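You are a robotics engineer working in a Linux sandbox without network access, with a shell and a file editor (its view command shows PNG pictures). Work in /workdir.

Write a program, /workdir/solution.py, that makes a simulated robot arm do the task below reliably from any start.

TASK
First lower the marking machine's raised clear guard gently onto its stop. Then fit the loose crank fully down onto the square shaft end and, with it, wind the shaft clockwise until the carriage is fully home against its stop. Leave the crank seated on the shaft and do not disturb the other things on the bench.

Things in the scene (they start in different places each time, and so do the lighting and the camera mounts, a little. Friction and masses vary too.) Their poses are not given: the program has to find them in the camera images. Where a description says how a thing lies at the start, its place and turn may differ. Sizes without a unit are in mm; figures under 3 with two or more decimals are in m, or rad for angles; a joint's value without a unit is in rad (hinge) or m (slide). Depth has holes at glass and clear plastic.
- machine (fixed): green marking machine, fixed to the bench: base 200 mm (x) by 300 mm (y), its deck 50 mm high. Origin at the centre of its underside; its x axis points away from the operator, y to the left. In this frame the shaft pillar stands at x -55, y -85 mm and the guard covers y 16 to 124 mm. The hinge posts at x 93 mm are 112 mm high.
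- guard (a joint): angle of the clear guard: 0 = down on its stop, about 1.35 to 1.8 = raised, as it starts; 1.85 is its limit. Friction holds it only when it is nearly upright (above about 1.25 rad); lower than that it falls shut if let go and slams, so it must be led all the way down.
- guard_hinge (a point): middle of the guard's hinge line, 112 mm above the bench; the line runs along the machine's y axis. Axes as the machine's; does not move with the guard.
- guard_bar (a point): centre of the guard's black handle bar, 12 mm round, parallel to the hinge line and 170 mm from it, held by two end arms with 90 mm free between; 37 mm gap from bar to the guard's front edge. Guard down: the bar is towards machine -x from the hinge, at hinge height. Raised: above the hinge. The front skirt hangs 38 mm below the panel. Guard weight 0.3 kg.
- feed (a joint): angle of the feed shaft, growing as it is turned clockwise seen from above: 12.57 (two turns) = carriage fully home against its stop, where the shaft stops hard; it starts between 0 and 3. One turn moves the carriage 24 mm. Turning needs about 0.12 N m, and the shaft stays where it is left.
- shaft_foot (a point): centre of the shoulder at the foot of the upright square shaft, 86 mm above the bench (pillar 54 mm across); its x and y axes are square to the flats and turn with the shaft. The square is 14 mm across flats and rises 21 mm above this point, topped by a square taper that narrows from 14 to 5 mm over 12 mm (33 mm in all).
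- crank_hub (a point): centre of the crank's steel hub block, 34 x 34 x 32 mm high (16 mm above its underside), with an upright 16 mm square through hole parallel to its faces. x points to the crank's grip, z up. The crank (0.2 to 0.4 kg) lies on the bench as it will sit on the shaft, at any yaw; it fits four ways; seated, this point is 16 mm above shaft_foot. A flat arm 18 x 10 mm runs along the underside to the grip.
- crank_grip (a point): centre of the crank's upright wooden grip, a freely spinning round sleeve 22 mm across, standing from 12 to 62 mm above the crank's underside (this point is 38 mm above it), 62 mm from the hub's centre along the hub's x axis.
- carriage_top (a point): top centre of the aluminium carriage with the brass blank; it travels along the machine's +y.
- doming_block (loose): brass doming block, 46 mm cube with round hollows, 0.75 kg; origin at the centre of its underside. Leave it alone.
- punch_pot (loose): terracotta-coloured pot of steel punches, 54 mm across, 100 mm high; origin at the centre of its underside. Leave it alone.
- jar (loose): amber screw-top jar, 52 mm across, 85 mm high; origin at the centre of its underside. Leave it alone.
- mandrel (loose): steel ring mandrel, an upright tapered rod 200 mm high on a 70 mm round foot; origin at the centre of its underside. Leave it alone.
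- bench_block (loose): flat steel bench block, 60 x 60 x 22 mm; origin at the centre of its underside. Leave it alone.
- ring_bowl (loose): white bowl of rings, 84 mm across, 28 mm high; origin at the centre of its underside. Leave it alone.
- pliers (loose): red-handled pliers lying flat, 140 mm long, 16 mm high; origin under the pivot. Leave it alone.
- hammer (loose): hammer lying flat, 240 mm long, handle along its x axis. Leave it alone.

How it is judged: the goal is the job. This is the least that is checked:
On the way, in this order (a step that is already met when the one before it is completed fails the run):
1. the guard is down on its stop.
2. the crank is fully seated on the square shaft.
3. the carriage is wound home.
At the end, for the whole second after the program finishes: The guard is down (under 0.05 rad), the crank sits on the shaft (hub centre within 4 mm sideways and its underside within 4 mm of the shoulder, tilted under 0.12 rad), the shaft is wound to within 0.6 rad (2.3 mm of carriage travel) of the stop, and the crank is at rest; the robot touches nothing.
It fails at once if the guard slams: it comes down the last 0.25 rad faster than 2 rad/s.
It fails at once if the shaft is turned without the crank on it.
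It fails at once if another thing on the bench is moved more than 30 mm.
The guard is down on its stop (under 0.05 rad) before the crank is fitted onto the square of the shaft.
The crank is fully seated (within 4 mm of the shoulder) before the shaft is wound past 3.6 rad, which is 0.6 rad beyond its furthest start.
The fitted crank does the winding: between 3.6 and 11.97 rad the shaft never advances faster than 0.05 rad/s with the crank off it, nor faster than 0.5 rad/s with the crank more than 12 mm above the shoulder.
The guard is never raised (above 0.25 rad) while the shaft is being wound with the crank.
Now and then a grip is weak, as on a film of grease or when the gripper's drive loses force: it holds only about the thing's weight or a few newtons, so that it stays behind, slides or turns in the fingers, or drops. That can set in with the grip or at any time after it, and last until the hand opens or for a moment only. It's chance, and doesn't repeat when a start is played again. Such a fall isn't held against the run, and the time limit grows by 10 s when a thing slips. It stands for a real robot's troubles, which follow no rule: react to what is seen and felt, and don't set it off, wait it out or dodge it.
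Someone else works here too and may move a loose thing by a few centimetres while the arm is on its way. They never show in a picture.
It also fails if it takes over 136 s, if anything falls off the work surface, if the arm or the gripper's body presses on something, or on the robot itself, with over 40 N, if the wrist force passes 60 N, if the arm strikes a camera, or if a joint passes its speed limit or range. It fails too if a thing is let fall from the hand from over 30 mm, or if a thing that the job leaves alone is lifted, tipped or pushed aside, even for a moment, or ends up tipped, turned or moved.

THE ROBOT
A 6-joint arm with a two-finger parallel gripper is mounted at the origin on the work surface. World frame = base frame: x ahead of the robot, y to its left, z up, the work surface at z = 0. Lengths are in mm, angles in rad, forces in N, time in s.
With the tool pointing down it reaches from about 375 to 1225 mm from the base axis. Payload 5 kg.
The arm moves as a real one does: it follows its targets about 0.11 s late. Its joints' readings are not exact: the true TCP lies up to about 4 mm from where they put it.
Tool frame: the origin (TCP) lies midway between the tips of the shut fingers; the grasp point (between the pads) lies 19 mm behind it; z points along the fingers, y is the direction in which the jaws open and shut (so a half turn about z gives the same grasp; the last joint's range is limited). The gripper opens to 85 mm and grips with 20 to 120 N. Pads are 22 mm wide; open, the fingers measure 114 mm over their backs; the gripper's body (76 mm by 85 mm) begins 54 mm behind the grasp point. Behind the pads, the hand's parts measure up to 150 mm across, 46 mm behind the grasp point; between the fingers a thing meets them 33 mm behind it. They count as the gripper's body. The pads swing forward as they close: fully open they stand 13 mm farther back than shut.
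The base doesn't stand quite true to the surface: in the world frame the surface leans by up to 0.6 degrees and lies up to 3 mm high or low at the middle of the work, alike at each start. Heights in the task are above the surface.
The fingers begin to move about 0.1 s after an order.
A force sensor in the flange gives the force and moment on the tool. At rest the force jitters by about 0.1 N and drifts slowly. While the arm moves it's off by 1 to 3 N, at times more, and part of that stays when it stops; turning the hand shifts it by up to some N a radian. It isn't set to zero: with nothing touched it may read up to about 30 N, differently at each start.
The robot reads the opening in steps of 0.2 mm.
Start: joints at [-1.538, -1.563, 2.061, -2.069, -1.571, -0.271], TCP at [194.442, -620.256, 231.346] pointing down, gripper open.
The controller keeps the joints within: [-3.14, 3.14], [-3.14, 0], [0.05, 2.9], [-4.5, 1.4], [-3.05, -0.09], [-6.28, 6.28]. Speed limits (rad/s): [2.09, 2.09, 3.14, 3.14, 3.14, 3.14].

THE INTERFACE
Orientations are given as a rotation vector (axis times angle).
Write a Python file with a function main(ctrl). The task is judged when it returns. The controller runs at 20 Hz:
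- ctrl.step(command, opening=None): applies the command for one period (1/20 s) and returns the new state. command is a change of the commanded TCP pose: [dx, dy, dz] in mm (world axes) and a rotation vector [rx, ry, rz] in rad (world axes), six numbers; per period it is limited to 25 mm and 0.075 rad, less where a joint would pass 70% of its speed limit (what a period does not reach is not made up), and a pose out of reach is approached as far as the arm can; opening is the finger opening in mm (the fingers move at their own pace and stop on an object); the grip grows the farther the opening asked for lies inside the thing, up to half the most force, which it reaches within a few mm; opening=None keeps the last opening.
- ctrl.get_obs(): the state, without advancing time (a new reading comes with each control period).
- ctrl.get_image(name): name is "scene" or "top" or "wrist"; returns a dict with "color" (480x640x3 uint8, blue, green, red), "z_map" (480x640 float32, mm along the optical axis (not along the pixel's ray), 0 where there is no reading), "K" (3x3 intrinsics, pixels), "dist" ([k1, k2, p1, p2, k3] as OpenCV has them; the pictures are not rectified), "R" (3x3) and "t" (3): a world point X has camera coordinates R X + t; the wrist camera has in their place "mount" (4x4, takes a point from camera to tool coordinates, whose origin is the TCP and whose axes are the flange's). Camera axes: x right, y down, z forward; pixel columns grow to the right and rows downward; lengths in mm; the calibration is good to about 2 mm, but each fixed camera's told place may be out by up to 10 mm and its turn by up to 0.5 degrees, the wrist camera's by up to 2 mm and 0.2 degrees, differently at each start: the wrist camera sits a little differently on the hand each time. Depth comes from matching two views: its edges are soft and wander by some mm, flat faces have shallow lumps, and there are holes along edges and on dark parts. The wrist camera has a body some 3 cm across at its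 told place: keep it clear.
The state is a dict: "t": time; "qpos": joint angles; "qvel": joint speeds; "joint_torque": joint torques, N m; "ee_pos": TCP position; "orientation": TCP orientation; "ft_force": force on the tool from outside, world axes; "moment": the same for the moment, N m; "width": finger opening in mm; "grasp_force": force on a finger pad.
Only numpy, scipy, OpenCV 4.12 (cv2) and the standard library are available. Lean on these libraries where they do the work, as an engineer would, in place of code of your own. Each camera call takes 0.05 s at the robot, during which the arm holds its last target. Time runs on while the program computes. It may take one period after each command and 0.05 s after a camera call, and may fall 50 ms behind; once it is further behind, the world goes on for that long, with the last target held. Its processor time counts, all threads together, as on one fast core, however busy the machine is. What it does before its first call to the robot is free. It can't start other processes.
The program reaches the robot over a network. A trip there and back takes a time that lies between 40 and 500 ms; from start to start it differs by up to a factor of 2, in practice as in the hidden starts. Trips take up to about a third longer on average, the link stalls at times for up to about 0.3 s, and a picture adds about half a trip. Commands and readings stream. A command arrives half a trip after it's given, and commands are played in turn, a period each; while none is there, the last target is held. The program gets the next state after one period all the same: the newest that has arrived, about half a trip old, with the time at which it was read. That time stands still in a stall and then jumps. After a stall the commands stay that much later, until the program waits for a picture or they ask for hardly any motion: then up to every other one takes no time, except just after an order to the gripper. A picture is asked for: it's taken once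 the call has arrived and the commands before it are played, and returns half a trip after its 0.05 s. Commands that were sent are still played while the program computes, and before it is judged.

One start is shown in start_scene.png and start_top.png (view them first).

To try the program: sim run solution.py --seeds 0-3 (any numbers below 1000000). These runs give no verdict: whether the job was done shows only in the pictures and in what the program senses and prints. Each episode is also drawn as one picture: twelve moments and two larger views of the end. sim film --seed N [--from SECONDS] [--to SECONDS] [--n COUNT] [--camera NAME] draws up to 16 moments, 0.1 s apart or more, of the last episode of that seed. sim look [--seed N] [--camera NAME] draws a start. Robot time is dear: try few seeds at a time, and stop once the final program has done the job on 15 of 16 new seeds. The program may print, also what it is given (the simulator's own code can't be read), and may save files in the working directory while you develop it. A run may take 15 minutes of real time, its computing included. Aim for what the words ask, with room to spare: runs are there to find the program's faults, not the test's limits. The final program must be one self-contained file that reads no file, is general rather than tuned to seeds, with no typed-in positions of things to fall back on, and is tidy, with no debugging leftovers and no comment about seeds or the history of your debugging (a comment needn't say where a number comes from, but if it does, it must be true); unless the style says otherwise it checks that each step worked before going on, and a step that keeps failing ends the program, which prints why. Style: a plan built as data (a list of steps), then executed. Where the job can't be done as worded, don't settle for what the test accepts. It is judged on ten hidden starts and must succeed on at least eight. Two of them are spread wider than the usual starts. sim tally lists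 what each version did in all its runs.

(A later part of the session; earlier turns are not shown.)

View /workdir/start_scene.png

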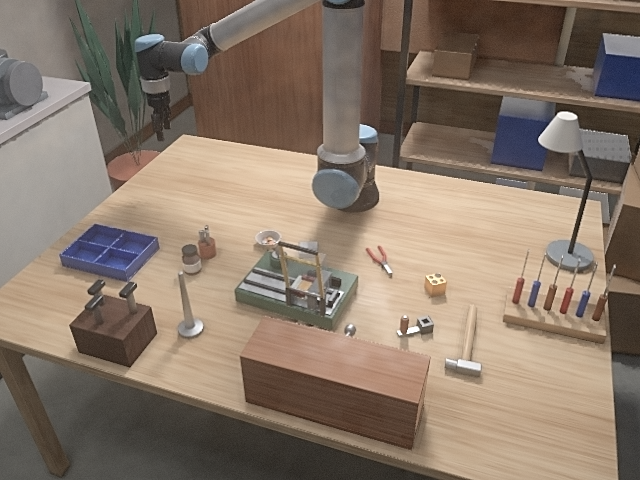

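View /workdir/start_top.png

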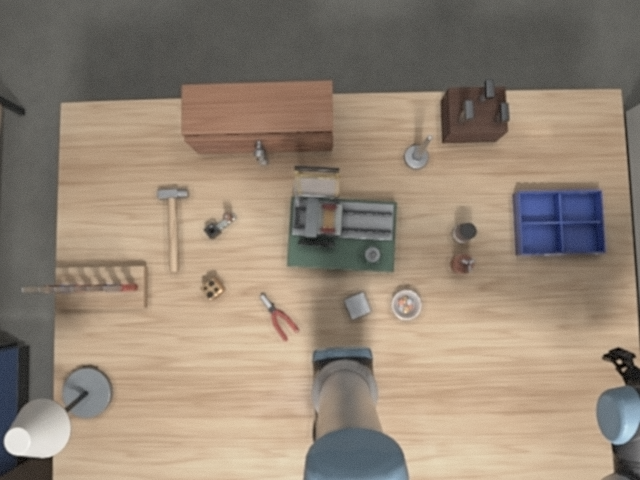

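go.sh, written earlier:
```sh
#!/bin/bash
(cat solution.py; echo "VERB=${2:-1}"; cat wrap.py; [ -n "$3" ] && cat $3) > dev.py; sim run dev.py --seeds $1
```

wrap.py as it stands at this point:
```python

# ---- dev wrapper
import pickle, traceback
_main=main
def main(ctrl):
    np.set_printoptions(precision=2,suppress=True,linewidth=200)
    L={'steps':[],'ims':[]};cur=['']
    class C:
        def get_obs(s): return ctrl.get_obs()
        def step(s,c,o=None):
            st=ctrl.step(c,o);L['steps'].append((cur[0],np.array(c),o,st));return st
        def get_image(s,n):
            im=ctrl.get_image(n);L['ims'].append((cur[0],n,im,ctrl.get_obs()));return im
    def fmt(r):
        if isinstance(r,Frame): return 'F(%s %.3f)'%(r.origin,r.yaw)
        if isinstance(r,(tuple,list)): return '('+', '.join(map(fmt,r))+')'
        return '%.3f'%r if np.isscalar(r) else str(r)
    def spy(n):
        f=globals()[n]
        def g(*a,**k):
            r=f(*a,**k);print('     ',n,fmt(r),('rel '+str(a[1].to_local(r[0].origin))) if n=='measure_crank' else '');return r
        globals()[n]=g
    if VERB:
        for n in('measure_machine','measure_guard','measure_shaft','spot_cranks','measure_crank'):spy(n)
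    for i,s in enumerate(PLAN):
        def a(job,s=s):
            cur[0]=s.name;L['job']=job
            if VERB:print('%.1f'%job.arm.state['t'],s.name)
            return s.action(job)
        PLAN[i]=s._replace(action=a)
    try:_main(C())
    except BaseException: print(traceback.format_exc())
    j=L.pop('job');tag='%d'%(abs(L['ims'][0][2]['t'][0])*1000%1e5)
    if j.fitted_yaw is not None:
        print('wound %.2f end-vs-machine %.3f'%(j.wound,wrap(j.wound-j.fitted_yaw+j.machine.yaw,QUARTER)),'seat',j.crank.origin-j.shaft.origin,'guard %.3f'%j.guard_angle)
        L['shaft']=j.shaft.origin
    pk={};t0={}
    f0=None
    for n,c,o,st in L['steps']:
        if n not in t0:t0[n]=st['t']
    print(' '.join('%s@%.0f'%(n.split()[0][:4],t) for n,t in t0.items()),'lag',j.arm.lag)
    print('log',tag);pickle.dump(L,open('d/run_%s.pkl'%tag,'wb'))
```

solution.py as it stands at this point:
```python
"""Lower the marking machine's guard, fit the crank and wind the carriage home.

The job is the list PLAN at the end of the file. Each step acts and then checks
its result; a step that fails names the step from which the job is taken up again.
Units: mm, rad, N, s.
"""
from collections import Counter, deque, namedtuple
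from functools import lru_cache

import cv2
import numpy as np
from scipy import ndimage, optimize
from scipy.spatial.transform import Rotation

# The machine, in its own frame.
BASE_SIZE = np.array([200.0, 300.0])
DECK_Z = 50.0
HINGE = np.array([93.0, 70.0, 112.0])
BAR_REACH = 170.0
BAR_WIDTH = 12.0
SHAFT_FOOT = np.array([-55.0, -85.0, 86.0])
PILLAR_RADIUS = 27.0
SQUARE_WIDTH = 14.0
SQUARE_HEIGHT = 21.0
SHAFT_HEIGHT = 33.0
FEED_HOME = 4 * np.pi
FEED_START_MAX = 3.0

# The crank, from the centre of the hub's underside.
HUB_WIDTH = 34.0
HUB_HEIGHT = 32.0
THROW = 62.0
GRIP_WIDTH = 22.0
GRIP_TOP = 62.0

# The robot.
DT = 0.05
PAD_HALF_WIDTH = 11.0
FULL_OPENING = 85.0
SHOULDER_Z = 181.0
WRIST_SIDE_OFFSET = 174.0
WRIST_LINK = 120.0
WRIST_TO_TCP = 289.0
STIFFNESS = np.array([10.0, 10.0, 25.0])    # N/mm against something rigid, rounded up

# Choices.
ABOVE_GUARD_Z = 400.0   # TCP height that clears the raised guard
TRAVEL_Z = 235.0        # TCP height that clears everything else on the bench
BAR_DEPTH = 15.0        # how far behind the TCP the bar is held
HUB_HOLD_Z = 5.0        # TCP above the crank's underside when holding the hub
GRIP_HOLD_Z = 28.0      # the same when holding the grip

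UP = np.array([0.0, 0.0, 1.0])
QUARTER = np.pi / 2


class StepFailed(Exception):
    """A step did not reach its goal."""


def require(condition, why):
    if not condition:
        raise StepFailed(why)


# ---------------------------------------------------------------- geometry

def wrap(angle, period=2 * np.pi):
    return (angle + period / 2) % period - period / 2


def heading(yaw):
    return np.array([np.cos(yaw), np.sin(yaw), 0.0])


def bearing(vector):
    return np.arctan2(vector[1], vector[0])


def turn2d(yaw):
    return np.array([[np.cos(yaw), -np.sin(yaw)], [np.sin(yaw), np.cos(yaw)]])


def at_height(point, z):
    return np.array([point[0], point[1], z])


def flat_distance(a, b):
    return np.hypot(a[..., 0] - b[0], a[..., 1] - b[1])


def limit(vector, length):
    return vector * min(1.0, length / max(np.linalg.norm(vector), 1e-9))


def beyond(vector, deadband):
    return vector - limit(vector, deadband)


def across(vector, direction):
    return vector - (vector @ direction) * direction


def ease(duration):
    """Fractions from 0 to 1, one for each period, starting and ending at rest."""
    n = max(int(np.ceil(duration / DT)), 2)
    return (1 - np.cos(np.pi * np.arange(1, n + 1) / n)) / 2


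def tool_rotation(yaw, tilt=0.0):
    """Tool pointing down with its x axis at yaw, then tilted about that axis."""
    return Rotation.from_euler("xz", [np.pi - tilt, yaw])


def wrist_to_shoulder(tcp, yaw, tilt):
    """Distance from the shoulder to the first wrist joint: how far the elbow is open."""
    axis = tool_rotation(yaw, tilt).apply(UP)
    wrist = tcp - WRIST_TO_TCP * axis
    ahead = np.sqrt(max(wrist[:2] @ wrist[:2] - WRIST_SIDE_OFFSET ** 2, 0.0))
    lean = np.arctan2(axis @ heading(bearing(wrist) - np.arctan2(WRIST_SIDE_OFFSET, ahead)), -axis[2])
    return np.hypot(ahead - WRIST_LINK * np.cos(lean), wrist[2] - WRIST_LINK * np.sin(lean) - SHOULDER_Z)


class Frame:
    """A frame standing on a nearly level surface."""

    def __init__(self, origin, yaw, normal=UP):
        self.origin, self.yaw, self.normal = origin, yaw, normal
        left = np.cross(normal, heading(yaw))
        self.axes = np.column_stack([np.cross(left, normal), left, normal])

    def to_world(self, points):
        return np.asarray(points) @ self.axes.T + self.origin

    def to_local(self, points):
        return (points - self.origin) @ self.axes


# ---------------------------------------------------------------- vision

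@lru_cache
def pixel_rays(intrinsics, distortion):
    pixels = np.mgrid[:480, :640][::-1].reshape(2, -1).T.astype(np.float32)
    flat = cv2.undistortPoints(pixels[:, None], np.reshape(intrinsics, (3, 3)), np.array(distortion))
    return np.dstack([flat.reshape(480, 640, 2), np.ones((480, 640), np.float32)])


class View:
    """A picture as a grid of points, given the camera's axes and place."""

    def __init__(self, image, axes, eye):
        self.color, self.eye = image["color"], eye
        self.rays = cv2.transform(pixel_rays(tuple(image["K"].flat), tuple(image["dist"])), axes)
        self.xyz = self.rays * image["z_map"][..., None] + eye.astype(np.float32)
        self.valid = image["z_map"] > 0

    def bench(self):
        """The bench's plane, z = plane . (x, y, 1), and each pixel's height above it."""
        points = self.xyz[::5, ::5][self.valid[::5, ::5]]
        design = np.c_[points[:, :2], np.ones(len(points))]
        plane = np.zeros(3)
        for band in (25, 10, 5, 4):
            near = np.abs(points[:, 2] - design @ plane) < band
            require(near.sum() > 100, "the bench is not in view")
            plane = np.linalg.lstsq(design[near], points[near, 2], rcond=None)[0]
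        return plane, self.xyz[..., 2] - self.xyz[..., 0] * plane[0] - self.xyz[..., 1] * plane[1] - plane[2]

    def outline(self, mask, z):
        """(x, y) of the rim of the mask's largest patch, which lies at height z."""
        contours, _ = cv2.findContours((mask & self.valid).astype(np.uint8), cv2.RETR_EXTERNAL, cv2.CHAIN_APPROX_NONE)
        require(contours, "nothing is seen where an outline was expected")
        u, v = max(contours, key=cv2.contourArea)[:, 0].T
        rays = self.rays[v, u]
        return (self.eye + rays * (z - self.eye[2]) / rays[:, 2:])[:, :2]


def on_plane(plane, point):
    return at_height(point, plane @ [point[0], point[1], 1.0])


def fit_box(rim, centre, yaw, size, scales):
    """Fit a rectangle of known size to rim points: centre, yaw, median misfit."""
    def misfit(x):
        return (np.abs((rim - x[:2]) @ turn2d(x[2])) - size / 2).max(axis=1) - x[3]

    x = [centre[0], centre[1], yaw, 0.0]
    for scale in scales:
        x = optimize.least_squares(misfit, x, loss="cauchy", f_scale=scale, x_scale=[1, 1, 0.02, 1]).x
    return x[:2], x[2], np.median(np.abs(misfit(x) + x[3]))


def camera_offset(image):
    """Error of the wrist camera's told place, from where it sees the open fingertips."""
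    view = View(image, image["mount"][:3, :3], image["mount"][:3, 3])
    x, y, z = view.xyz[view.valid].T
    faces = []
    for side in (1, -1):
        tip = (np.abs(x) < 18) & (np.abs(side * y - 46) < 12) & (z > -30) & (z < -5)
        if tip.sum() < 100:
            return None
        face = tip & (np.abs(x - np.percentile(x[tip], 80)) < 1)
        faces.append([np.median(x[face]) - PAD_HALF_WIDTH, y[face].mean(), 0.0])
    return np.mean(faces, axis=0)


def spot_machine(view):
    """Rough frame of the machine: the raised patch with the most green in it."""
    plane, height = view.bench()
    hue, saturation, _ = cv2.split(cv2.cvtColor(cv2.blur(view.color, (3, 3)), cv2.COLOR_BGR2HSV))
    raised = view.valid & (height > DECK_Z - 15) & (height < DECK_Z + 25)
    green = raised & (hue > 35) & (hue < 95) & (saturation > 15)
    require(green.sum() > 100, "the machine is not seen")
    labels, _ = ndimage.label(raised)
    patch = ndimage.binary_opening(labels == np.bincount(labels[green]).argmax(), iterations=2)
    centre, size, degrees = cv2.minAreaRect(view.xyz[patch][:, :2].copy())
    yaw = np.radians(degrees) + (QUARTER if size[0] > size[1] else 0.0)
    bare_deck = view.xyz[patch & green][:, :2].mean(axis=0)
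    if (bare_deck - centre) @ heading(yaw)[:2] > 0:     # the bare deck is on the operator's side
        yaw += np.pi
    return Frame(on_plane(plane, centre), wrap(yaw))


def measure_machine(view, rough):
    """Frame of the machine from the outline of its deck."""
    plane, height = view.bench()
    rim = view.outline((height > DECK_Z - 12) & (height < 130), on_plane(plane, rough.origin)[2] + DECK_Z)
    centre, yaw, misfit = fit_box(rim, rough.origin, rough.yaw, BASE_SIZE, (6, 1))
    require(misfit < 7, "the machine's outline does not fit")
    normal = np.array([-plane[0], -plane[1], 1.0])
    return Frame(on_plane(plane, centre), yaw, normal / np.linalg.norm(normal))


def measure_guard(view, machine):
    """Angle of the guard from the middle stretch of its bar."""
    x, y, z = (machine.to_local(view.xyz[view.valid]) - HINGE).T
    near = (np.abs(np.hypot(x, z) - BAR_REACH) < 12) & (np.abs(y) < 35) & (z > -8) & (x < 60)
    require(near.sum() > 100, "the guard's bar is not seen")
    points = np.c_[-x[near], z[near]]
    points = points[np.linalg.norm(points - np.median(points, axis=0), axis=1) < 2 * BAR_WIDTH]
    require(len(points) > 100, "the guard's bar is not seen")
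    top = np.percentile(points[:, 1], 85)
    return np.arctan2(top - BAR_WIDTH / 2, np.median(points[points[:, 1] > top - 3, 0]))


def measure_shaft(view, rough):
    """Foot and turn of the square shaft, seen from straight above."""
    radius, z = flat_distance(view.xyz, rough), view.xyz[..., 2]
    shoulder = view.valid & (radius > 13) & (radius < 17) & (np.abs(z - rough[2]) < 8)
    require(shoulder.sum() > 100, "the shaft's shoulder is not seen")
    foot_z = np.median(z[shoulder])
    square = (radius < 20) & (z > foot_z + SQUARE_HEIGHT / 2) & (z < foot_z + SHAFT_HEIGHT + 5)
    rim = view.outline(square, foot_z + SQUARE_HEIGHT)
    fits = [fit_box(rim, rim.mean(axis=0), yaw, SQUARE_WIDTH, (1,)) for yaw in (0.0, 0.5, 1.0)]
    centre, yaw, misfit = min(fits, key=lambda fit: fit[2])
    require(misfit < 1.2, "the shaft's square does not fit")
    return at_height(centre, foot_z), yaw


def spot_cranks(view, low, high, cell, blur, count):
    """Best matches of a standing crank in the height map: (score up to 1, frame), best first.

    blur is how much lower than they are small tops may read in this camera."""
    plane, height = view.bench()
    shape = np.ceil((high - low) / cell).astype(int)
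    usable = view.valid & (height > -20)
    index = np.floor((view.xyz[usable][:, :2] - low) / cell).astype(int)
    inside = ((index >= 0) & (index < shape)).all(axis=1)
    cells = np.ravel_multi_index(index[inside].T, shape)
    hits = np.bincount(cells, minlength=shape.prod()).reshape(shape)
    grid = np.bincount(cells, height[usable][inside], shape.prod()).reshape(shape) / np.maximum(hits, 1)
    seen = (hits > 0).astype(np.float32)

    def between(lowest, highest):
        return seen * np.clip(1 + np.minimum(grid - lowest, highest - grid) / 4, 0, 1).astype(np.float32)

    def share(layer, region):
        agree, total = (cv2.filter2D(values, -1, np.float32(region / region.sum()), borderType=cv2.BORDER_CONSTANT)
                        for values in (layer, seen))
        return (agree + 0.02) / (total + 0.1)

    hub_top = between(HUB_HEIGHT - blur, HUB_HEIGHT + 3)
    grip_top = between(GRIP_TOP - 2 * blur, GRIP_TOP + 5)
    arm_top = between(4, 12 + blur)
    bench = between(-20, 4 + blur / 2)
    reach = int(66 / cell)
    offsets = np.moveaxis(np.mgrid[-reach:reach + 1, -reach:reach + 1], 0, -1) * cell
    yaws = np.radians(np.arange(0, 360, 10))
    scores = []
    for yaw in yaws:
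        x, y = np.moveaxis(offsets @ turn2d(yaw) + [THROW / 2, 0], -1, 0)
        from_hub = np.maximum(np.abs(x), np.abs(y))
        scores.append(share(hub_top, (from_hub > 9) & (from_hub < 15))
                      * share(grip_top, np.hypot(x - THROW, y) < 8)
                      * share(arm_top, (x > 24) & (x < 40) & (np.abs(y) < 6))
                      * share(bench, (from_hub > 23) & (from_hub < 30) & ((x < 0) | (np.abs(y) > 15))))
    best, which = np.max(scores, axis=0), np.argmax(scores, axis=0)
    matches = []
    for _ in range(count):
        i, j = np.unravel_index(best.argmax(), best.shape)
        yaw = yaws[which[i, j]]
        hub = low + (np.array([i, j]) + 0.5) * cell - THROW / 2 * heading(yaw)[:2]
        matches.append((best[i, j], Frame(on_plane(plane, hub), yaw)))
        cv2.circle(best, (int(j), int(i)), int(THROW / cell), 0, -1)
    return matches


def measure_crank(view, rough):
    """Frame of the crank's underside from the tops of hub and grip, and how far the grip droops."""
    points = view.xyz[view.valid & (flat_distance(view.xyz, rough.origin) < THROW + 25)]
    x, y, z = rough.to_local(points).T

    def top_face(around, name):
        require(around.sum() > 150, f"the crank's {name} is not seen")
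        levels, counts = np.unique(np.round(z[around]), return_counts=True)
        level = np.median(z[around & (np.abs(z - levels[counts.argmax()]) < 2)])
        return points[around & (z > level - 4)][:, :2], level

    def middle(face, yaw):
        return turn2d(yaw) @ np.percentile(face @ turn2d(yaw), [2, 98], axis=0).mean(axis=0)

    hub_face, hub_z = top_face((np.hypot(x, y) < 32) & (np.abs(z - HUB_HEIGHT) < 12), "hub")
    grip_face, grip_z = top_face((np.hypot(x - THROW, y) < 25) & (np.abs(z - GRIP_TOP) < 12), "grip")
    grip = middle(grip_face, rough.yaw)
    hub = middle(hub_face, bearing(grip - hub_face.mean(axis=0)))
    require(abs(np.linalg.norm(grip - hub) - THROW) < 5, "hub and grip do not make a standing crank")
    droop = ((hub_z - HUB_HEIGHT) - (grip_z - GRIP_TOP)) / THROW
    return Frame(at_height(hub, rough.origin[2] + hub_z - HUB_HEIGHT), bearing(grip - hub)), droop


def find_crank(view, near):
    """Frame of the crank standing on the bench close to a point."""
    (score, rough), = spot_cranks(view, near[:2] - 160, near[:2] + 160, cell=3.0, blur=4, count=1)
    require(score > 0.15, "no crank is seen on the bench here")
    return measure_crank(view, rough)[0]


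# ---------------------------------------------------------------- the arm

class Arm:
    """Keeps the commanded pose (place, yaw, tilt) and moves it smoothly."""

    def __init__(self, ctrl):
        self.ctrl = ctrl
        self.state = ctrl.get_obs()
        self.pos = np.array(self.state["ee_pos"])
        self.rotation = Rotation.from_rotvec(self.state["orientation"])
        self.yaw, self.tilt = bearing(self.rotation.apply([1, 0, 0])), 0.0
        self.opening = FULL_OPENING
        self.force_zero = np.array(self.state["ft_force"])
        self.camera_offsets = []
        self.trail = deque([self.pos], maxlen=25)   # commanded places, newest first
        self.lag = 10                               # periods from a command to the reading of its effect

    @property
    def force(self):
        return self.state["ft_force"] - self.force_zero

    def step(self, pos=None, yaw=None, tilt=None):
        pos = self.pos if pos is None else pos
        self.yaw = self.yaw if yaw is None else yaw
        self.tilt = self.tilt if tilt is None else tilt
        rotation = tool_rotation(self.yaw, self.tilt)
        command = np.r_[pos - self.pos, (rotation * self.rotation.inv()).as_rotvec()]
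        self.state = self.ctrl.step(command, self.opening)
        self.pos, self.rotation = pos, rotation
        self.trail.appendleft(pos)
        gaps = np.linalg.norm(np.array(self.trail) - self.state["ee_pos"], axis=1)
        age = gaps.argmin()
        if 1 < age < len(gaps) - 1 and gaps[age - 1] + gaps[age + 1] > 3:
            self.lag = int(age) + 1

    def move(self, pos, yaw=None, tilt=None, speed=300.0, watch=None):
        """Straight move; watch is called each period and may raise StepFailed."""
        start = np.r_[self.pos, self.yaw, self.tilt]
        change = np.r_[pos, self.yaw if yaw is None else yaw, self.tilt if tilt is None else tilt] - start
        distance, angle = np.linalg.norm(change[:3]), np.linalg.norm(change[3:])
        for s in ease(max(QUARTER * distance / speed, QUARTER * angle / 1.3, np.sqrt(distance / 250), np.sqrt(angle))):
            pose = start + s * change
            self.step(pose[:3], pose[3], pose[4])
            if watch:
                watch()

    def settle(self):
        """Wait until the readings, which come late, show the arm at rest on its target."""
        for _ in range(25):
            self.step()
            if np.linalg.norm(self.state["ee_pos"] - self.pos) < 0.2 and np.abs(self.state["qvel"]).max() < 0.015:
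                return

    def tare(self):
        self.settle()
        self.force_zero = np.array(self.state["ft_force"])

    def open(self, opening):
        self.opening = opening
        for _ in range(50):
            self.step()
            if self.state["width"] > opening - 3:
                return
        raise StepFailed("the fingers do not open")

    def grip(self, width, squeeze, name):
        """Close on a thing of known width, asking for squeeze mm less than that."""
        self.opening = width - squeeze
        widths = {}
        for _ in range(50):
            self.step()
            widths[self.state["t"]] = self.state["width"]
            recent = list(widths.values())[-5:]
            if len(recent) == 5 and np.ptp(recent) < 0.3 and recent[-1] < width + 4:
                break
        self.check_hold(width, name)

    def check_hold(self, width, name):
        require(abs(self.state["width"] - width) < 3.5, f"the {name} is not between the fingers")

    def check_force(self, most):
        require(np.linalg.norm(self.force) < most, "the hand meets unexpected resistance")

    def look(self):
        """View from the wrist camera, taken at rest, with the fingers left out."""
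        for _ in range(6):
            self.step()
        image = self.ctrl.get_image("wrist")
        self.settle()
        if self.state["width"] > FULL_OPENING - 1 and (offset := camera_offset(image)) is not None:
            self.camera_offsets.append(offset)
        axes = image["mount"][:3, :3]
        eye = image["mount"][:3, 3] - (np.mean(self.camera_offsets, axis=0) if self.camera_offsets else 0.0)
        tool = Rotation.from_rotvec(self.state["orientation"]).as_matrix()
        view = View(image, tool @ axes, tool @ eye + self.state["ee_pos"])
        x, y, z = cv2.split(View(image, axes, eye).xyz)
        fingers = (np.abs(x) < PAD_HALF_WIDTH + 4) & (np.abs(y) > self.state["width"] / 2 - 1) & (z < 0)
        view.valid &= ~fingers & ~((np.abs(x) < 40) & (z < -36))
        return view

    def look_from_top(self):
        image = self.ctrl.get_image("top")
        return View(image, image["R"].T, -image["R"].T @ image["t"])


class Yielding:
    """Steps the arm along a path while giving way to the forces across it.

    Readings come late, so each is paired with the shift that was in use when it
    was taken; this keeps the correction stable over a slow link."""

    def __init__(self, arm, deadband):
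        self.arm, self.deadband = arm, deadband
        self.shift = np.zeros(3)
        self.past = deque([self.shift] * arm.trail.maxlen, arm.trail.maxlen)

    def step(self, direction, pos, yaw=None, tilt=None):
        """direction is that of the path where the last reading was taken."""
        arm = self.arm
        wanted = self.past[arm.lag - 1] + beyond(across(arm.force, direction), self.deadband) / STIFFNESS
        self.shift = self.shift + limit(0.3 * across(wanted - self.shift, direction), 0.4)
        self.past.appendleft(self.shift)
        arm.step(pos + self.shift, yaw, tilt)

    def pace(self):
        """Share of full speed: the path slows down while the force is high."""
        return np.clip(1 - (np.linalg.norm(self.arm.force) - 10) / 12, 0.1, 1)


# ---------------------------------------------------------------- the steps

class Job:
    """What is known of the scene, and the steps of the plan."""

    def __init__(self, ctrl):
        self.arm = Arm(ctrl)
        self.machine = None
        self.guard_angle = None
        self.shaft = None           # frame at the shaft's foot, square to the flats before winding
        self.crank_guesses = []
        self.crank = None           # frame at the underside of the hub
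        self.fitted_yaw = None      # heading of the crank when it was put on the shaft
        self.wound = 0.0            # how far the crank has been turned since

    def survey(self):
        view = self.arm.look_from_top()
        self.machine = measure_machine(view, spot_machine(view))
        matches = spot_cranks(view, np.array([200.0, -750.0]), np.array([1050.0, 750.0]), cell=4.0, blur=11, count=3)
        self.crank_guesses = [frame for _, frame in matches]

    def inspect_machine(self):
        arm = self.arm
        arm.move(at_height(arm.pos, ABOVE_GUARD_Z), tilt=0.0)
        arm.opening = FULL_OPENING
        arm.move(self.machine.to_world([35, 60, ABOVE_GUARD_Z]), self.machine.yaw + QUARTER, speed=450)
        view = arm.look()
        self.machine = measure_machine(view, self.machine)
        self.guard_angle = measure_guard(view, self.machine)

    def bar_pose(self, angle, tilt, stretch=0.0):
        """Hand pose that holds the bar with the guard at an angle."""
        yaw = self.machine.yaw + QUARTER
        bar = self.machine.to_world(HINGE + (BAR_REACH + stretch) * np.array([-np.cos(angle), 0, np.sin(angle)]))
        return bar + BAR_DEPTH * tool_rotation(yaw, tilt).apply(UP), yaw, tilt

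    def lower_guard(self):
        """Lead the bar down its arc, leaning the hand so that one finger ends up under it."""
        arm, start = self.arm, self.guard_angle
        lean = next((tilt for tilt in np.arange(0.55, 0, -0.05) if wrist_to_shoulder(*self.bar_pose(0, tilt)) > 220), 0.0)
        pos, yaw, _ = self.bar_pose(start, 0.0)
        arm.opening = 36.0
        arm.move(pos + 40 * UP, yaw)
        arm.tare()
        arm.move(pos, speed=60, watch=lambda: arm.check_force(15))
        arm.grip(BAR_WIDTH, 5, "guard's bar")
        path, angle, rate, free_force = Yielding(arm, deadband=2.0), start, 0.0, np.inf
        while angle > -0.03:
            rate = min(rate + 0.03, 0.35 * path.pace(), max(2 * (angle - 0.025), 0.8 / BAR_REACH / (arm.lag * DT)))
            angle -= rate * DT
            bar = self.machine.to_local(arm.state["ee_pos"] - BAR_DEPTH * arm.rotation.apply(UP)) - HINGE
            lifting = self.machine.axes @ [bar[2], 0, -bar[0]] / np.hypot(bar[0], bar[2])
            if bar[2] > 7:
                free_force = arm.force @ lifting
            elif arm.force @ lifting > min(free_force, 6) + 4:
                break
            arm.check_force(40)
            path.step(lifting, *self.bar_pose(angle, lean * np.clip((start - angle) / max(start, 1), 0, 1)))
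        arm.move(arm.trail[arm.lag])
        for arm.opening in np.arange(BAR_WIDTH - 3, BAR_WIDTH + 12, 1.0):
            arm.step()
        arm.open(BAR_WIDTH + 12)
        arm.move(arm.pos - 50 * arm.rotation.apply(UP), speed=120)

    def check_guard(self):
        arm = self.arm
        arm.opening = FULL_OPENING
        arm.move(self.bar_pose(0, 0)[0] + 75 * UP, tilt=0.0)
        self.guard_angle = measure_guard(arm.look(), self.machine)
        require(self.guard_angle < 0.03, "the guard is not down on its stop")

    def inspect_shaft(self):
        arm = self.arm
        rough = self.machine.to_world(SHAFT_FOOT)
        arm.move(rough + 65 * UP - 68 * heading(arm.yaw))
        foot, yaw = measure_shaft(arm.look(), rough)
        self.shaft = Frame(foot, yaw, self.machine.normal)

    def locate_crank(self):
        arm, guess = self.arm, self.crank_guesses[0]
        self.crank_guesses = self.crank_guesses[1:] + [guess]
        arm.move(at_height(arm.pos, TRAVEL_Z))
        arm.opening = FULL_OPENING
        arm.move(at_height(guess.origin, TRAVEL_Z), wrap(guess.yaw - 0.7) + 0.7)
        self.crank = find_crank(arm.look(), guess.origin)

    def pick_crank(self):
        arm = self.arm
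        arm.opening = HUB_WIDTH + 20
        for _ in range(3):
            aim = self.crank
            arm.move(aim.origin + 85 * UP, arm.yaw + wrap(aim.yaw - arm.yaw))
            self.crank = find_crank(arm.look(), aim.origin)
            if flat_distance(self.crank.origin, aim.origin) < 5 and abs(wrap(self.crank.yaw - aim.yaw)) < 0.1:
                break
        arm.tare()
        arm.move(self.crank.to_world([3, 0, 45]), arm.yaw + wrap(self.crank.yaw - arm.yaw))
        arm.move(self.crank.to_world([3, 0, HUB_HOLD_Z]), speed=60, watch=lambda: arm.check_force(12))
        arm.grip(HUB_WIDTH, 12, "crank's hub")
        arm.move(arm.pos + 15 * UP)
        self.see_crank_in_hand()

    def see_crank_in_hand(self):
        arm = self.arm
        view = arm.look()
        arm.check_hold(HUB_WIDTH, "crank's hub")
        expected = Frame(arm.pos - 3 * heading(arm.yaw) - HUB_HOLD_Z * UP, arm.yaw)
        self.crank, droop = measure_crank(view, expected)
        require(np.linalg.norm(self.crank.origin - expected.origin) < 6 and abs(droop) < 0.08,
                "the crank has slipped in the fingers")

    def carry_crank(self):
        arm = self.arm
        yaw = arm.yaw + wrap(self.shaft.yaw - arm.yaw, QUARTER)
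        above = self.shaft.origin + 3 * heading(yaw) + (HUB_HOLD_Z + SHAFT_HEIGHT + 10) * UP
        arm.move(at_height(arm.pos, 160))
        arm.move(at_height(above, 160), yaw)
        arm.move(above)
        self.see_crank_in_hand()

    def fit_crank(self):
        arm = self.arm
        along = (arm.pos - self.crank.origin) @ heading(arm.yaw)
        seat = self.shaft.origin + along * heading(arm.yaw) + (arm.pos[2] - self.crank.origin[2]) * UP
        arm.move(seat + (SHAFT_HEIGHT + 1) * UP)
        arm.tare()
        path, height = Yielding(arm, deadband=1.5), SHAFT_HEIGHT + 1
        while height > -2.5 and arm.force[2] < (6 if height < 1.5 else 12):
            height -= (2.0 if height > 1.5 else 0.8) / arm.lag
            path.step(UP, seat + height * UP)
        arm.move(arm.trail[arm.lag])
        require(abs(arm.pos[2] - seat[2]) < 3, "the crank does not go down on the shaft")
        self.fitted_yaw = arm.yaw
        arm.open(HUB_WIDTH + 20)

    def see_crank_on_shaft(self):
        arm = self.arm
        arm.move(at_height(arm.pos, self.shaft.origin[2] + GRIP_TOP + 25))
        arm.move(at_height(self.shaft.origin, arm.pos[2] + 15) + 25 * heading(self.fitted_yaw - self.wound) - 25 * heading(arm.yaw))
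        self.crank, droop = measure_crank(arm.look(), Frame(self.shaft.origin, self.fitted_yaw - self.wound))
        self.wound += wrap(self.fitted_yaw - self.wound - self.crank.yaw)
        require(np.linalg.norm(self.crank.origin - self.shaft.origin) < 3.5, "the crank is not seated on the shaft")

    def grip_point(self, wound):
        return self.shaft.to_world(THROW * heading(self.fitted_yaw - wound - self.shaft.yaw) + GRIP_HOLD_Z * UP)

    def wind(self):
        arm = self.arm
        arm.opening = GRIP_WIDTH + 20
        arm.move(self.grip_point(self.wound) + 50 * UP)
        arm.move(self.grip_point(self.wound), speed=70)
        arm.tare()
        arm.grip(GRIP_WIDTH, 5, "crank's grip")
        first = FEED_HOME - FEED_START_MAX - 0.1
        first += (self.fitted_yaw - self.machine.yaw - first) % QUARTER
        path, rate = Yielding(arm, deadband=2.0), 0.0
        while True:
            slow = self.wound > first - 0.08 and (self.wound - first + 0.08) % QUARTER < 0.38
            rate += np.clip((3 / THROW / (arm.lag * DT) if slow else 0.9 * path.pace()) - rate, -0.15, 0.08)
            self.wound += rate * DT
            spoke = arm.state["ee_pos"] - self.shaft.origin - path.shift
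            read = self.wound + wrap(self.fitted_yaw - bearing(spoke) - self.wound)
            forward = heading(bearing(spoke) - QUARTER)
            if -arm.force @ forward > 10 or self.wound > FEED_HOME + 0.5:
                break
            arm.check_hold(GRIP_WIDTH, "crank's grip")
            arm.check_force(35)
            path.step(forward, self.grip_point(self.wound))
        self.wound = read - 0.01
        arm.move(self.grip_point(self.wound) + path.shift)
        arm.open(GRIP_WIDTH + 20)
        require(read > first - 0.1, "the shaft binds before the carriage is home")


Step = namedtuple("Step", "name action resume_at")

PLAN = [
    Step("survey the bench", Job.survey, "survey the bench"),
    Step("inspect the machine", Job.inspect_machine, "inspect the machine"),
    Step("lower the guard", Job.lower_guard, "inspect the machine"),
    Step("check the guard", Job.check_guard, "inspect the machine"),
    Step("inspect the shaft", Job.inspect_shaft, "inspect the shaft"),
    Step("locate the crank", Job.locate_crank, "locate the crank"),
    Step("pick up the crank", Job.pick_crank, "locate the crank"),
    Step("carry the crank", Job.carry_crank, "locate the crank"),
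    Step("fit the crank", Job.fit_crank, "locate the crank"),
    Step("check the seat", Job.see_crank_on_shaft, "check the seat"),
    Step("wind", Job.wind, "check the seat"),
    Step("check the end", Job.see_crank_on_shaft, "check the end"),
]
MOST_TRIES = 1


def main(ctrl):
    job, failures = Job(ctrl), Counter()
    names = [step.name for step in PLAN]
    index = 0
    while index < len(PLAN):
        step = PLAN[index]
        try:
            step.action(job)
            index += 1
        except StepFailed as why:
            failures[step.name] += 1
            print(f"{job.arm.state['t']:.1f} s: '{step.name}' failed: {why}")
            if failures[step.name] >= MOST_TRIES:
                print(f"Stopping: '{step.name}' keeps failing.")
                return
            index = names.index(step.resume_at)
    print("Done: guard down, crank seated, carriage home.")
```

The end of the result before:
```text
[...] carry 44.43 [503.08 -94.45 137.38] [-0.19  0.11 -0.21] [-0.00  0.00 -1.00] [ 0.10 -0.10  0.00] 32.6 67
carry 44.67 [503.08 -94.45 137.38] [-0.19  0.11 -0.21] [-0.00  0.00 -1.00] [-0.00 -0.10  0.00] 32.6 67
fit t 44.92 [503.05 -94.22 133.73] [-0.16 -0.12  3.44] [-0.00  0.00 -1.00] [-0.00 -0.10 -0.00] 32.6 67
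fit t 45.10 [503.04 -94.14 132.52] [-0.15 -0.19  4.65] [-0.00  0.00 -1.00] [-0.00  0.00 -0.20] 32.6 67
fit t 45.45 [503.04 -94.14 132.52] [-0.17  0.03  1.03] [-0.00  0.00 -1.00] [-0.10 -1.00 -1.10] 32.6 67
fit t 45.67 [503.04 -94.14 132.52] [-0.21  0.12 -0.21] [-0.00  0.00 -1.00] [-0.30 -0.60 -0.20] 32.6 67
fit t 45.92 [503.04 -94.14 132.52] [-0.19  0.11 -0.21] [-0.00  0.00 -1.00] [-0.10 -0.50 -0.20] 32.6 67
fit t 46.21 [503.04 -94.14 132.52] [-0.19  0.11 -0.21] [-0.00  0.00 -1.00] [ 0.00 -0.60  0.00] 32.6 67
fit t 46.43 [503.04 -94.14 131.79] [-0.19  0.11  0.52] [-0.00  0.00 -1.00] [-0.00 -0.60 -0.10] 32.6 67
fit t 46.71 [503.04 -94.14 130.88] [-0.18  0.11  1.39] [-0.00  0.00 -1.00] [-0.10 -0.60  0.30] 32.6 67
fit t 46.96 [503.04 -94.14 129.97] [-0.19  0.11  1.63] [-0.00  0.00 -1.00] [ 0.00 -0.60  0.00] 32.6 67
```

```bash
cd /workdir; python3 - <<'E'
s=open('solution.py').read()
def between(a,b,new):
    global s
    i=s.index(a);j=s.index(b,i) if b else len(s);s=s[:i]+new+s[j:]
s=s.replace("self.pos) < 0.2 and","self.pos) < 0.6 and")
s=s.replace("HUB_HOLD_Z = 5.0        # TCP above the crank's underside when holding the hub\nGRIP_HOLD_Z = 28.0      # the same when holding the grip",
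"CARRY_Z = 165.0         # TCP height at which the held crank clears the machine\nHUB_HOLD = np.array([4.0, 0.0, 3.0])    # TCP in the crank's frame when holding the hub\nGRIP_HOLD_Z = 28.0      # TCP above the crank's underside when holding the grip")
between("        path, angle, rate, free_force","        arm.move(arm.trail[arm.lag])",'''        path, angle, rate, lifts = Yielding(arm, deadband=2.0), start, 0.0, deque(maxlen=15)
        while angle > -0.06:
            creep = arm.probing_speed(1.2) / BAR_REACH
            rate = min(rate + 0.03, 0.35 * path.pace(), max(np.sqrt(0.5 * max(angle - 0.015, 0)), creep))
            angle -= rate * DT
            bar = self.machine.to_local(arm.state["ee_pos"] - BAR_DEPTH * arm.rotation.apply(UP)) - HINGE
            lifting = self.machine.axes @ [bar[2], 0, -bar[0]] / np.hypot(bar[0], bar[2])
            lifts.append(arm.force @ lifting)
            if bar[2] < 4 and lifts[-1] > min(np.median(lifts) + 4, 12):
                break
            arm.check_force(40)
            path.step(lifting, *self.bar_pose(angle, lean * np.clip((start - angle) / max(start, 1), 0, 1)))
''')
between("        for arm.opening in","    def check_guard",'''        self.release_bar()

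    def release_bar(self):
        """Open slowly, so that the lower finger leads the bar through any play that is left."""
        arm = self.arm
        while arm.opening < BAR_WIDTH + 12:
            arm.opening += 1.0
            arm.step()
        arm.open(arm.opening)
        arm.move(arm.pos - 50 * arm.rotation.apply(UP), speed=120)

''')
s=s.replace('''    def settle(self):''','''    def probing_speed(self, overshoot):
        """Speed at which the arm goes no more than overshoot mm past a contact before it is felt."""
        return overshoot / (self.lag * DT)

    def settle(self):''')
between("    def locate_crank",None,'''    def locate_crank(self):
        arm = self.arm
        if not self.crank_guesses:
            arm.move(at_height(arm.pos, ABOVE_GUARD_Z))
            arm.move(at_height(self.parking, ABOVE_GUARD_Z), speed=450)
            self.guess_crank(arm.look_from_top())
        guess = self.crank_guesses.pop(0)
        if flat_distance(arm.pos, guess.origin) > 20:
            arm.move(at_height(arm.pos, max(arm.pos[2], TRAVEL_Z)))
            arm.opening = FULL_OPENING
            arm.move(at_height(guess.origin, TRAVEL_Z), wrap(guess.yaw))
        self.crank = find_crank(arm.look(), guess.origin)

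    def pick_crank(self):
        arm = self.arm
        arm.opening = HUB_WIDTH + 20
        for _ in range(3):
            aim = self.crank
            arm.move(aim.origin + 85 * UP, arm.nearest_yaw(aim.yaw))
            self.crank = find_crank(arm.look(), aim.origin)
            if flat_distance(self.crank.origin, aim.origin) < 5 and abs(wrap(self.crank.yaw - aim.yaw)) < 0.1:
                break
        else:
            raise StepFailed("the crank does not lie still")
        self.rest = self.crank
        arm.tare()
        arm.move(self.rest.to_world(HUB_HOLD) + 40 * UP, arm.nearest_yaw(self.rest.yaw))
        arm.move(self.rest.to_world(HUB_HOLD), speed=60, watch=lambda: arm.check_force(12))
        arm.grip(HUB_WIDTH, 12, "crank's hub")
        self.holding = True
        arm.move(arm.pos + 15 * UP, speed=50)
        self.see_crank_in_hand(slide=3, droop=0.05)
        require(arm.state["grasp_force"] > 35, "the grip on the crank is weak")

    def see_crank_in_hand(self, slide, droop):
        arm = self.arm
        view = arm.look()
        arm.check_hold(HUB_WIDTH, "crank's hub")
        expected = Frame(Frame(arm.pos, arm.yaw).to_world(-HUB_HOLD), arm.yaw)
        self.droop = None
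        self.crank, self.droop = measure_crank(view, expected)
        require(np.linalg.norm(self.crank.origin - expected.origin) < slide and abs(self.droop) < droop,
                "the crank has slipped in the fingers")

    def carry_crank(self):
        arm = self.arm
        yaw = arm.yaw + wrap(self.shaft.yaw - arm.yaw, QUARTER)
        above = Frame(self.shaft.origin + (SHAFT_HEIGHT + 14) * UP, yaw).to_world(HUB_HOLD)
        route = [(at_height(arm.pos, CARRY_Z), arm.yaw), (at_height(above, CARRY_Z), yaw), (above, yaw)]
        for pos, yaw in route:
            arm.move(pos, yaw, watch=lambda: arm.check_hold(HUB_WIDTH, "crank's hub"))
        self.see_crank_in_hand(slide=9, droop=0.08)

    def put_crank_back(self):
        """Set a badly held crank down where it lay, or note where it was lost."""
        arm = self.arm
        self.crank_guesses = [self.rest or self.crank]
        if self.holding and abs(arm.state["width"] - HUB_WIDTH) < 3.5:
            place = self.rest.to_world(HUB_HOLD)
            if flat_distance(arm.pos, place) > 5:
                arm.move(at_height(arm.pos, TRAVEL_Z))
                arm.move(at_height(place, TRAVEL_Z), arm.nearest_yaw(self.rest.yaw))
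                arm.move(place + (85 if self.droop is None else 25) * UP)
            arm.tare()
            while arm.pos[2] > place[2] + 12 and arm.force[2] < 10:
                arm.step(arm.pos - arm.probing_speed(2.0) * DT * UP)
        elif self.holding:
            self.crank_guesses = [Frame(np.array(arm.state["ee_pos"]), arm.yaw)]
        self.holding = False
        arm.open(HUB_WIDTH + 20)
        arm.move(at_height(arm.pos, max(arm.pos[2], 110)))

    def fit_crank(self):
        arm = self.arm
        offset = arm.pos - self.crank.origin
        seat = self.shaft.origin + across(offset, heading(arm.yaw + QUARTER))   # the jaws centre the hub sideways
        height = SHAFT_HEIGHT - 4
        arm.tare()
        arm.move(seat + (SHAFT_HEIGHT + 4) * UP)
        arm.move(seat + height * UP, speed=20)
        path = Yielding(arm, deadband=1.5)
        while height > -3 and arm.force[2] < (7 if height < 12 else 12):
            height -= arm.probing_speed(1.8 if height > 0 else 1.0) * DT
            path.step(UP, seat + height * UP)
        arm.move(arm.trail[arm.lag])
        require(arm.pos[2] - seat[2] < 12, "the crank does not go down on the shaft")
        self.fitted_yaw, self.holding = arm.yaw, False
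        arm.open(HUB_WIDTH + 20)

    def check_seat(self):
        arm, yaw = self.arm, self.fitted_yaw - self.wound
        arm.move(at_height(arm.pos, self.shaft.origin[2] + GRIP_TOP + 25))
        arm.move(self.shaft.origin + (GRIP_TOP + 40) * UP + 25 * (heading(yaw) - heading(arm.yaw)))
        self.crank, droop = measure_crank(arm.look(), Frame(self.shaft.origin, yaw))
        self.wound += wrap(yaw - self.crank.yaw)
        require(np.linalg.norm(self.crank.origin - self.shaft.origin) < 3 and abs(droop) < 0.08,
                "the crank is not seated on the shaft")

    def grip_point(self, wound):
        return self.shaft.to_world(THROW * heading(self.fitted_yaw - wound - self.shaft.yaw) + GRIP_HOLD_Z * UP)

    def past_possible_home(self, wound):
        """How far the crank is past the nearest turn at which the shaft can be home.

        At home the shaft's flats are square to the machine, so home is one of a few quarter turns."""
        earliest = FEED_HOME - FEED_START_MAX - 0.1
        earliest += (self.fitted_yaw - self.machine.yaw - earliest) % QUARTER
        return wound - earliest if wound < earliest else wrap(wound - earliest, QUARTER)

    def wind(self):
        """Circle the grip clockwise until the stop is felt, slowly wherever the stop may be."""
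        arm = self.arm
        arm.opening = GRIP_WIDTH + 20
        arm.move(self.grip_point(self.wound) + 50 * UP)
        arm.tare()
        arm.move(self.grip_point(self.wound), speed=70, watch=lambda: arm.check_force(12))
        arm.grip(GRIP_WIDTH, 6, "crank's grip")
        path, target, rate = Yielding(arm, deadband=2.0), self.wound, 0.0
        while True:
            spoke = bearing(arm.state["ee_pos"] - self.shaft.origin - path.shift)
            self.wound = target + wrap(self.fitted_yaw - spoke - target)
            forward = heading(spoke - QUARTER)
            if -arm.force @ forward > 10:
                break
            require(target < FEED_HOME + 0.5, "no stop is felt")
            arm.check_hold(GRIP_WIDTH, "crank's grip")
            arm.check_force(35)
            near_stop = -0.08 < self.past_possible_home(target) < 0.3
            wanted = arm.probing_speed(3.0) / THROW if near_stop else 0.9 * path.pace()
            rate += np.clip(wanted - rate, -0.15, 0.08)
            target += rate * DT
            path.step(forward, self.grip_point(target))
        arm.move(self.grip_point(self.wound - 0.01) + path.shift)
        self.release_grip()

    def release_grip(self):
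        self.arm.open(GRIP_WIDTH + 20)

    def check_home(self):
        """The crank leads the shaft by the play of its hole, about 0.13 rad."""
        self.check_seat()
        require(0.03 < self.past_possible_home(self.wound) < 0.25, "the shaft stopped short of home")


# name, what to do, how to tidy up after a failure, and where to take the job up again
Step = namedtuple("Step", "name action tidy resume_at")

PLAN = [
    Step("survey bench",    Job.survey,          None,               "survey bench"),
    Step("inspect machine", Job.inspect_machine, None,               "inspect machine"),
    Step("lower guard",     Job.lower_guard,     Job.release_bar,    "inspect machine"),
    Step("check guard",     Job.check_guard,     None,               "inspect machine"),
    Step("inspect shaft",   Job.inspect_shaft,   None,               "inspect shaft"),
    Step("locate crank",    Job.locate_crank,    None,               "locate crank"),
    Step("pick crank",      Job.pick_crank,      Job.put_crank_back, "locate crank"),
    Step("carry crank",     Job.carry_crank,     Job.put_crank_back, "locate crank"),
    Step("fit crank",       Job.fit_crank,       None,               "carry crank"),
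    Step("check seat",      Job.check_seat,      None,               "check seat"),
    Step("wind",            Job.wind,            Job.release_grip,   "check seat"),
    Step("check home",      Job.check_home,      None,               "check seat"),
]
MOST_TRIES = 4


def main(ctrl):
    job, failures = Job(ctrl), Counter()
    names = [step.name for step in PLAN]
    index = 0
    while index < len(PLAN):
        step = PLAN[index]
        try:
            step.action(job)
            index += 1
        except StepFailed as why:
            failures[step.name] += 1
            print(f"{job.arm.state['t']:.1f} s: '{step.name}' failed: {why}")
            if step.tidy:
                step.tidy(job)
            if failures[step.name] >= MOST_TRIES:
                print(f"Stopping: '{step.name}' keeps failing: {why}")
                return
            index = names.index(step.resume_at)
    print("Done: guard down, crank seated, carriage home.")
''')
between("        matches = spot_cranks(view, np.array([200","    def inspect_machine",'''        self.guess_crank(view)

    def guess_crank(self, view):
        matches = spot_cranks(view, *WORK_AREA, cell=4.0, blur=11, count=6)
        self.crank_guesses = [frame for _, frame in matches if not self.on_machine(frame.origin, margin=25)][:3]

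    def on_machine(self, point, margin):
        return (np.abs(self.machine.to_local(point)[:2]) < BASE_SIZE / 2 + margin).all()

''')
s=s.replace("# Choices.\n","# Choices.\nWORK_AREA = np.array([[200.0, -750.0], [1050.0, 750.0]])    # corners of the region searched for the crank\n")
s=s.replace("        self.machine = None\n","        self.parking = self.arm.pos     # out of the top camera's way\n        self.machine = None\n")
s=s.replace("        self.fitted_yaw = None ","        self.rest = None            # where the crank was picked up\n        self.holding = False\n        self.droop = None\n        self.fitted_yaw = None ")
open('solution.py','w').write(s)
s=open('wrap.py').read().replace("    print('log',tag)","""    ev=[];prev=None
    for n,c,o,st in L['steps']:
        w=o<st['width']-2.5 and 1<st['grasp_force']<35
        if w and prev is None:prev=[n,st['t'],st['t'],st['grasp_force']];ev.append(prev)
        elif w:prev[2]=st['t'];prev[3]=st['grasp_force']
        else:prev=None
    print('weak:',['%s %.1f-%.1f %.0fN'%tuple(e) for e in ev if e[2]-e[1]>.08])
    print('log',tag)""")
open('wrap.py','w').write(s)
E
./go.sh 6-17 0 | grep -v 'drawn\|printed'
```

```text
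seed 6: ran (33.41 s, 1.27 s of it while the program computed)
  peaks (forces smoothed over 0.04 s; joint_speed as a share of its limit): {'wrist_N': 37.34, 'joint_speed': 0.53}
    Traceback (most recent call last):
      File "/workdir/dev.py", line 780, in main
        try:_main(C())
            ~~~~~^^^^^
      File "/workdir/dev.py", line 737, in main
        step.action(job)
        ~~~~~~~~~~~^^^^^
      File "/workdir/dev.py", line 778, in a
        return s.action(job)
               ~~~~~~~~^^^^^
      File "/workdir/dev.py", line 584, in pick_crank
        arm.move(aim.origin + 85 * UP, arm.nearest_yaw(aim.yaw))
                                       ^^^^^^^^^^^^^^^
    AttributeError: 'Arm' object has no attribute 'nearest_yaw'
    
    insp@1 lowe@7 chec@23 insp@25 loca@27 lag 12
    weak: []
    log 24668
seed 7: ran (33.35 s, 1.42 s of it while the program computed)
  peaks (forces smoothed over 0.04 s; joint_speed as a share of its limit): {'wrist_N': 22.44, 'joint_speed': 0.56}
    Traceback (most recent call last):
      File "/workdir/dev.py", line 780, in main
        try:_main(C())
            ~~~~~^^^^^
      File "/workdir/dev.py", line 737, in main
        step.action(job)
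        ~~~~~~~~~~~^^^^^
      File "/workdir/dev.py", line 778, in a
        return s.action(job)
               ~~~~~~~~^^^^^
      File "/workdir/dev.py", line 584, in pick_crank
        arm.move(aim.origin + 85 * UP, arm.nearest_yaw(aim.yaw))
                                       ^^^^^^^^^^^^^^^
    AttributeError: 'Arm' object has no attribute 'nearest_yaw'
    
    insp@2 lowe@7 chec@22 insp@24 loca@26 lag 14
    weak: []
    log 43233
seed 8: ran (34.57 s, 1.31 s of it while the program computed)
  peaks (forces smoothed over 0.04 s; joint_speed as a share of its limit): {'wrist_N': 42.01, 'joint_speed': 0.47}
    Traceback (most recent call last):
      File "/workdir/dev.py", line 780, in main
        try:_main(C())
            ~~~~~^^^^^
      File "/workdir/dev.py", line 737, in main
        step.action(job)
        ~~~~~~~~~~~^^^^^
      File "/workdir/dev.py", line 778, in a
        return s.action(job)
               ~~~~~~~~^^^^^
      File "/workdir/dev.py", line 584, in pick_crank
        arm.move(aim.origin + 85 * UP, arm.nearest_yaw(aim.yaw))
                                       ^^^^^^^^^^^^^^^
    AttributeError: 'Arm' object has no attribute 'nearest_yaw'
    
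    insp@2 lowe@7 chec@24 insp@26 loca@29 lag 15
    weak: []
    log 5421
seed 9: ran (30.06 s, 1.35 s of it while the program computed)
  peaks (forces smoothed over 0.04 s; joint_speed as a share of its limit): {'wrist_N': 35.78, 'joint_speed': 0.43}; upsets: ['crank was moved 22 mm at 25.0 s']
    Traceback (most recent call last):
      File "/workdir/dev.py", line 780, in main
        try:_main(C())
            ~~~~~^^^^^
      File "/workdir/dev.py", line 737, in main
        step.action(job)
        ~~~~~~~~~~~^^^^^
      File "/workdir/dev.py", line 778, in a
        return s.action(job)
               ~~~~~~~~^^^^^
      File "/workdir/dev.py", line 584, in pick_crank
        arm.move(aim.origin + 85 * UP, arm.nearest_yaw(aim.yaw))
                                       ^^^^^^^^^^^^^^^
    AttributeError: 'Arm' object has no attribute 'nearest_yaw'
    
    insp@2 lowe@7 chec@21 insp@23 loca@26 lag 14
    weak: []
    log 58383
seed 10: ran (28.66 s, 1.23 s of it while the program computed)
  peaks (forces smoothed over 0.04 s; joint_speed as a share of its limit): {'wrist_N': 30.85, 'joint_speed': 0.56}
    Traceback (most recent call last):
      File "/workdir/dev.py", line 780, in main
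        try:_main(C())
            ~~~~~^^^^^
      File "/workdir/dev.py", line 737, in main
        step.action(job)
        ~~~~~~~~~~~^^^^^
      File "/workdir/dev.py", line 778, in a
        return s.action(job)
               ~~~~~~~~^^^^^
      File "/workdir/dev.py", line 584, in pick_crank
        arm.move(aim.origin + 85 * UP, arm.nearest_yaw(aim.yaw))
                                       ^^^^^^^^^^^^^^^
    AttributeError: 'Arm' object has no attribute 'nearest_yaw'
    
    insp@1 lowe@6 chec@19 insp@20 loca@22 lag 11
    weak: []
    log 19862
seed 11: ran (25.97 s, 1.23 s of it while the program computed)
  peaks (forces smoothed over 0.04 s; joint_speed as a share of its limit): {'wrist_N': 34.73, 'joint_speed': 0.55}
    Traceback (most recent call last):
      File "/workdir/dev.py", line 780, in main
        try:_main(C())
            ~~~~~^^^^^
      File "/workdir/dev.py", line 737, in main
        step.action(job)
        ~~~~~~~~~~~^^^^^
      File "/workdir/dev.py", line 778, in a
        return s.action(job)
               ~~~~~~~~^^^^^
      File "/workdir/dev.py", line 584, in pick_crank
        arm.move(aim.origin + 85 * UP, arm.nearest_yaw(aim.yaw))
                                       ^^^^^^^^^^^^^^^
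    AttributeError: 'Arm' object has no attribute 'nearest_yaw'
    
    insp@1 lowe@6 chec@19 insp@20 loca@22 lag 10
    weak: []
    log 60346
seed 12: ran (29.75 s, 1.31 s of it while the program computed)
  peaks (forces smoothed over 0.04 s; joint_speed as a share of its limit): {'wrist_N': 33.49, 'joint_speed': 0.56}
    Traceback (most recent call last):
      File "/workdir/dev.py", line 780, in main
        try:_main(C())
            ~~~~~^^^^^
      File "/workdir/dev.py", line 737, in main
        step.action(job)
        ~~~~~~~~~~~^^^^^
      File "/workdir/dev.py", line 778, in a
        return s.action(job)
               ~~~~~~~~^^^^^
      File "/workdir/dev.py", line 584, in pick_crank
        arm.move(aim.origin + 85 * UP, arm.nearest_yaw(aim.yaw))
                                       ^^^^^^^^^^^^^^^
    AttributeError: 'Arm' object has no attribute 'nearest_yaw'
    
    insp@1 lowe@6 chec@20 insp@22 loca@24 lag 11
    weak: []
    log 37700
seed 13: ran (32.65 s, 1.27 s of it while the program computed)
  peaks (forces smoothed over 0.04 s; joint_speed as a share of its limit): {'wrist_N': 38.75, 'joint_speed': 0.56}; upsets: ['crank was moved 32 mm at 24.9 s']
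    Traceback (most recent call last):
      File "/workdir/dev.py", line 780, in main
        try:_main(C())
            ~~~~~^^^^^
      File "/workdir/dev.py", line 737, in main
        step.action(job)
        ~~~~~~~~~~~^^^^^
      File "/workdir/dev.py", line 778, in a
        return s.action(job)
               ~~~~~~~~^^^^^
      File "/workdir/dev.py", line 584, in pick_crank
        arm.move(aim.origin + 85 * UP, arm.nearest_yaw(aim.yaw))
                                       ^^^^^^^^^^^^^^^
    AttributeError: 'Arm' object has no attribute 'nearest_yaw'
    
    insp@1 lowe@7 chec@21 insp@23 loca@25 lag 15
    weak: []
    log 59139
seed 14: ran (33.42 s, 1.24 s of it while the program computed)
  peaks (forces smoothed over 0.04 s; joint_speed as a share of its limit): {'wrist_N': 48.31, 'joint_speed': 0.4}
    Traceback (most recent call last):
      File "/workdir/dev.py", line 780, in main
        try:_main(C())
            ~~~~~^^^^^
      File "/workdir/dev.py", line 737, in main
        step.action(job)
        ~~~~~~~~~~~^^^^^
      File "/workdir/dev.py", line 778, in a
        return s.action(job)
               ~~~~~~~~^^^^^
      File "/workdir/dev.py", line 584, in pick_crank
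        arm.move(aim.origin + 85 * UP, arm.nearest_yaw(aim.yaw))
                                       ^^^^^^^^^^^^^^^
    AttributeError: 'Arm' object has no attribute 'nearest_yaw'
    
    insp@2 lowe@7 chec@21 insp@23 loca@25 lag 16
    weak: []
    log 26611
seed 15: ran (28.28 s, 1.27 s of it while the program computed)
  peaks (forces smoothed over 0.04 s; joint_speed as a share of its limit): {'wrist_N': 31.48, 'joint_speed': 0.56}
    Traceback (most recent call last):
      File "/workdir/dev.py", line 780, in main
        try:_main(C())
            ~~~~~^^^^^
      File "/workdir/dev.py", line 737, in main
        step.action(job)
        ~~~~~~~~~~~^^^^^
      File "/workdir/dev.py", line 778, in a
        return s.action(job)
               ~~~~~~~~^^^^^
      File "/workdir/dev.py", line 584, in pick_crank
        arm.move(aim.origin + 85 * UP, arm.nearest_yaw(aim.yaw))
                                       ^^^^^^^^^^^^^^^
    AttributeError: 'Arm' object has no attribute 'nearest_yaw'
    
    insp@1 lowe@6 chec@20 insp@22 loca@24 lag 9
    weak: []
    log 52745
seed 16: ran (30.53 s, 1.26 s of it while the program computed)
  peaks (forces smoothed over 0.04 s; joint_speed as a share of its limit): {'wrist_N': 32.4, 'joint_speed': 0.56}; upsets: ['crank was moved 20 mm at 27.1 s']
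    Traceback (most recent call last):
      File "/workdir/dev.py", line 780, in main
        try:_main(C())
            ~~~~~^^^^^
      File "/workdir/dev.py", line 737, in main
        step.action(job)
        ~~~~~~~~~~~^^^^^
      File "/workdir/dev.py", line 778, in a
        return s.action(job)
               ~~~~~~~~^^^^^
      File "/workdir/dev.py", line 584, in pick_crank
        arm.move(aim.origin + 85 * UP, arm.nearest_yaw(aim.yaw))
                                       ^^^^^^^^^^^^^^^
    AttributeError: 'Arm' object has no attribute 'nearest_yaw'
    
    insp@1 lowe@6 chec@20 insp@21 loca@23 lag 9
    weak: []
    log 63520
seed 17: ran (30.39 s, 1.27 s of it while the program computed)
  peaks (forces smoothed over 0.04 s; joint_speed as a share of its limit): {'wrist_N': 36.7, 'joint_speed': 0.53}
    Traceback (most recent call last):
      File "/workdir/dev.py", line 780, in main
        try:_main(C())
            ~~~~~^^^^^
      File "/workdir/dev.py", line 737, in main
        step.action(job)
        ~~~~~~~~~~~^^^^^
      File "/workdir/dev.py", line 778, in a
        return s.action(job)
               ~~~~~~~~^^^^^
      File "/workdir/dev.py", line 584, in pick_crank
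        arm.move(aim.origin + 85 * UP, arm.nearest_yaw(aim.yaw))
                                       ^^^^^^^^^^^^^^^
    AttributeError: 'Arm' object has no attribute 'nearest_yaw'
    
    insp@1 lowe@7 chec@21 insp@23 loca@25 lag 14
    weak: []
    log 58439
12 run
```

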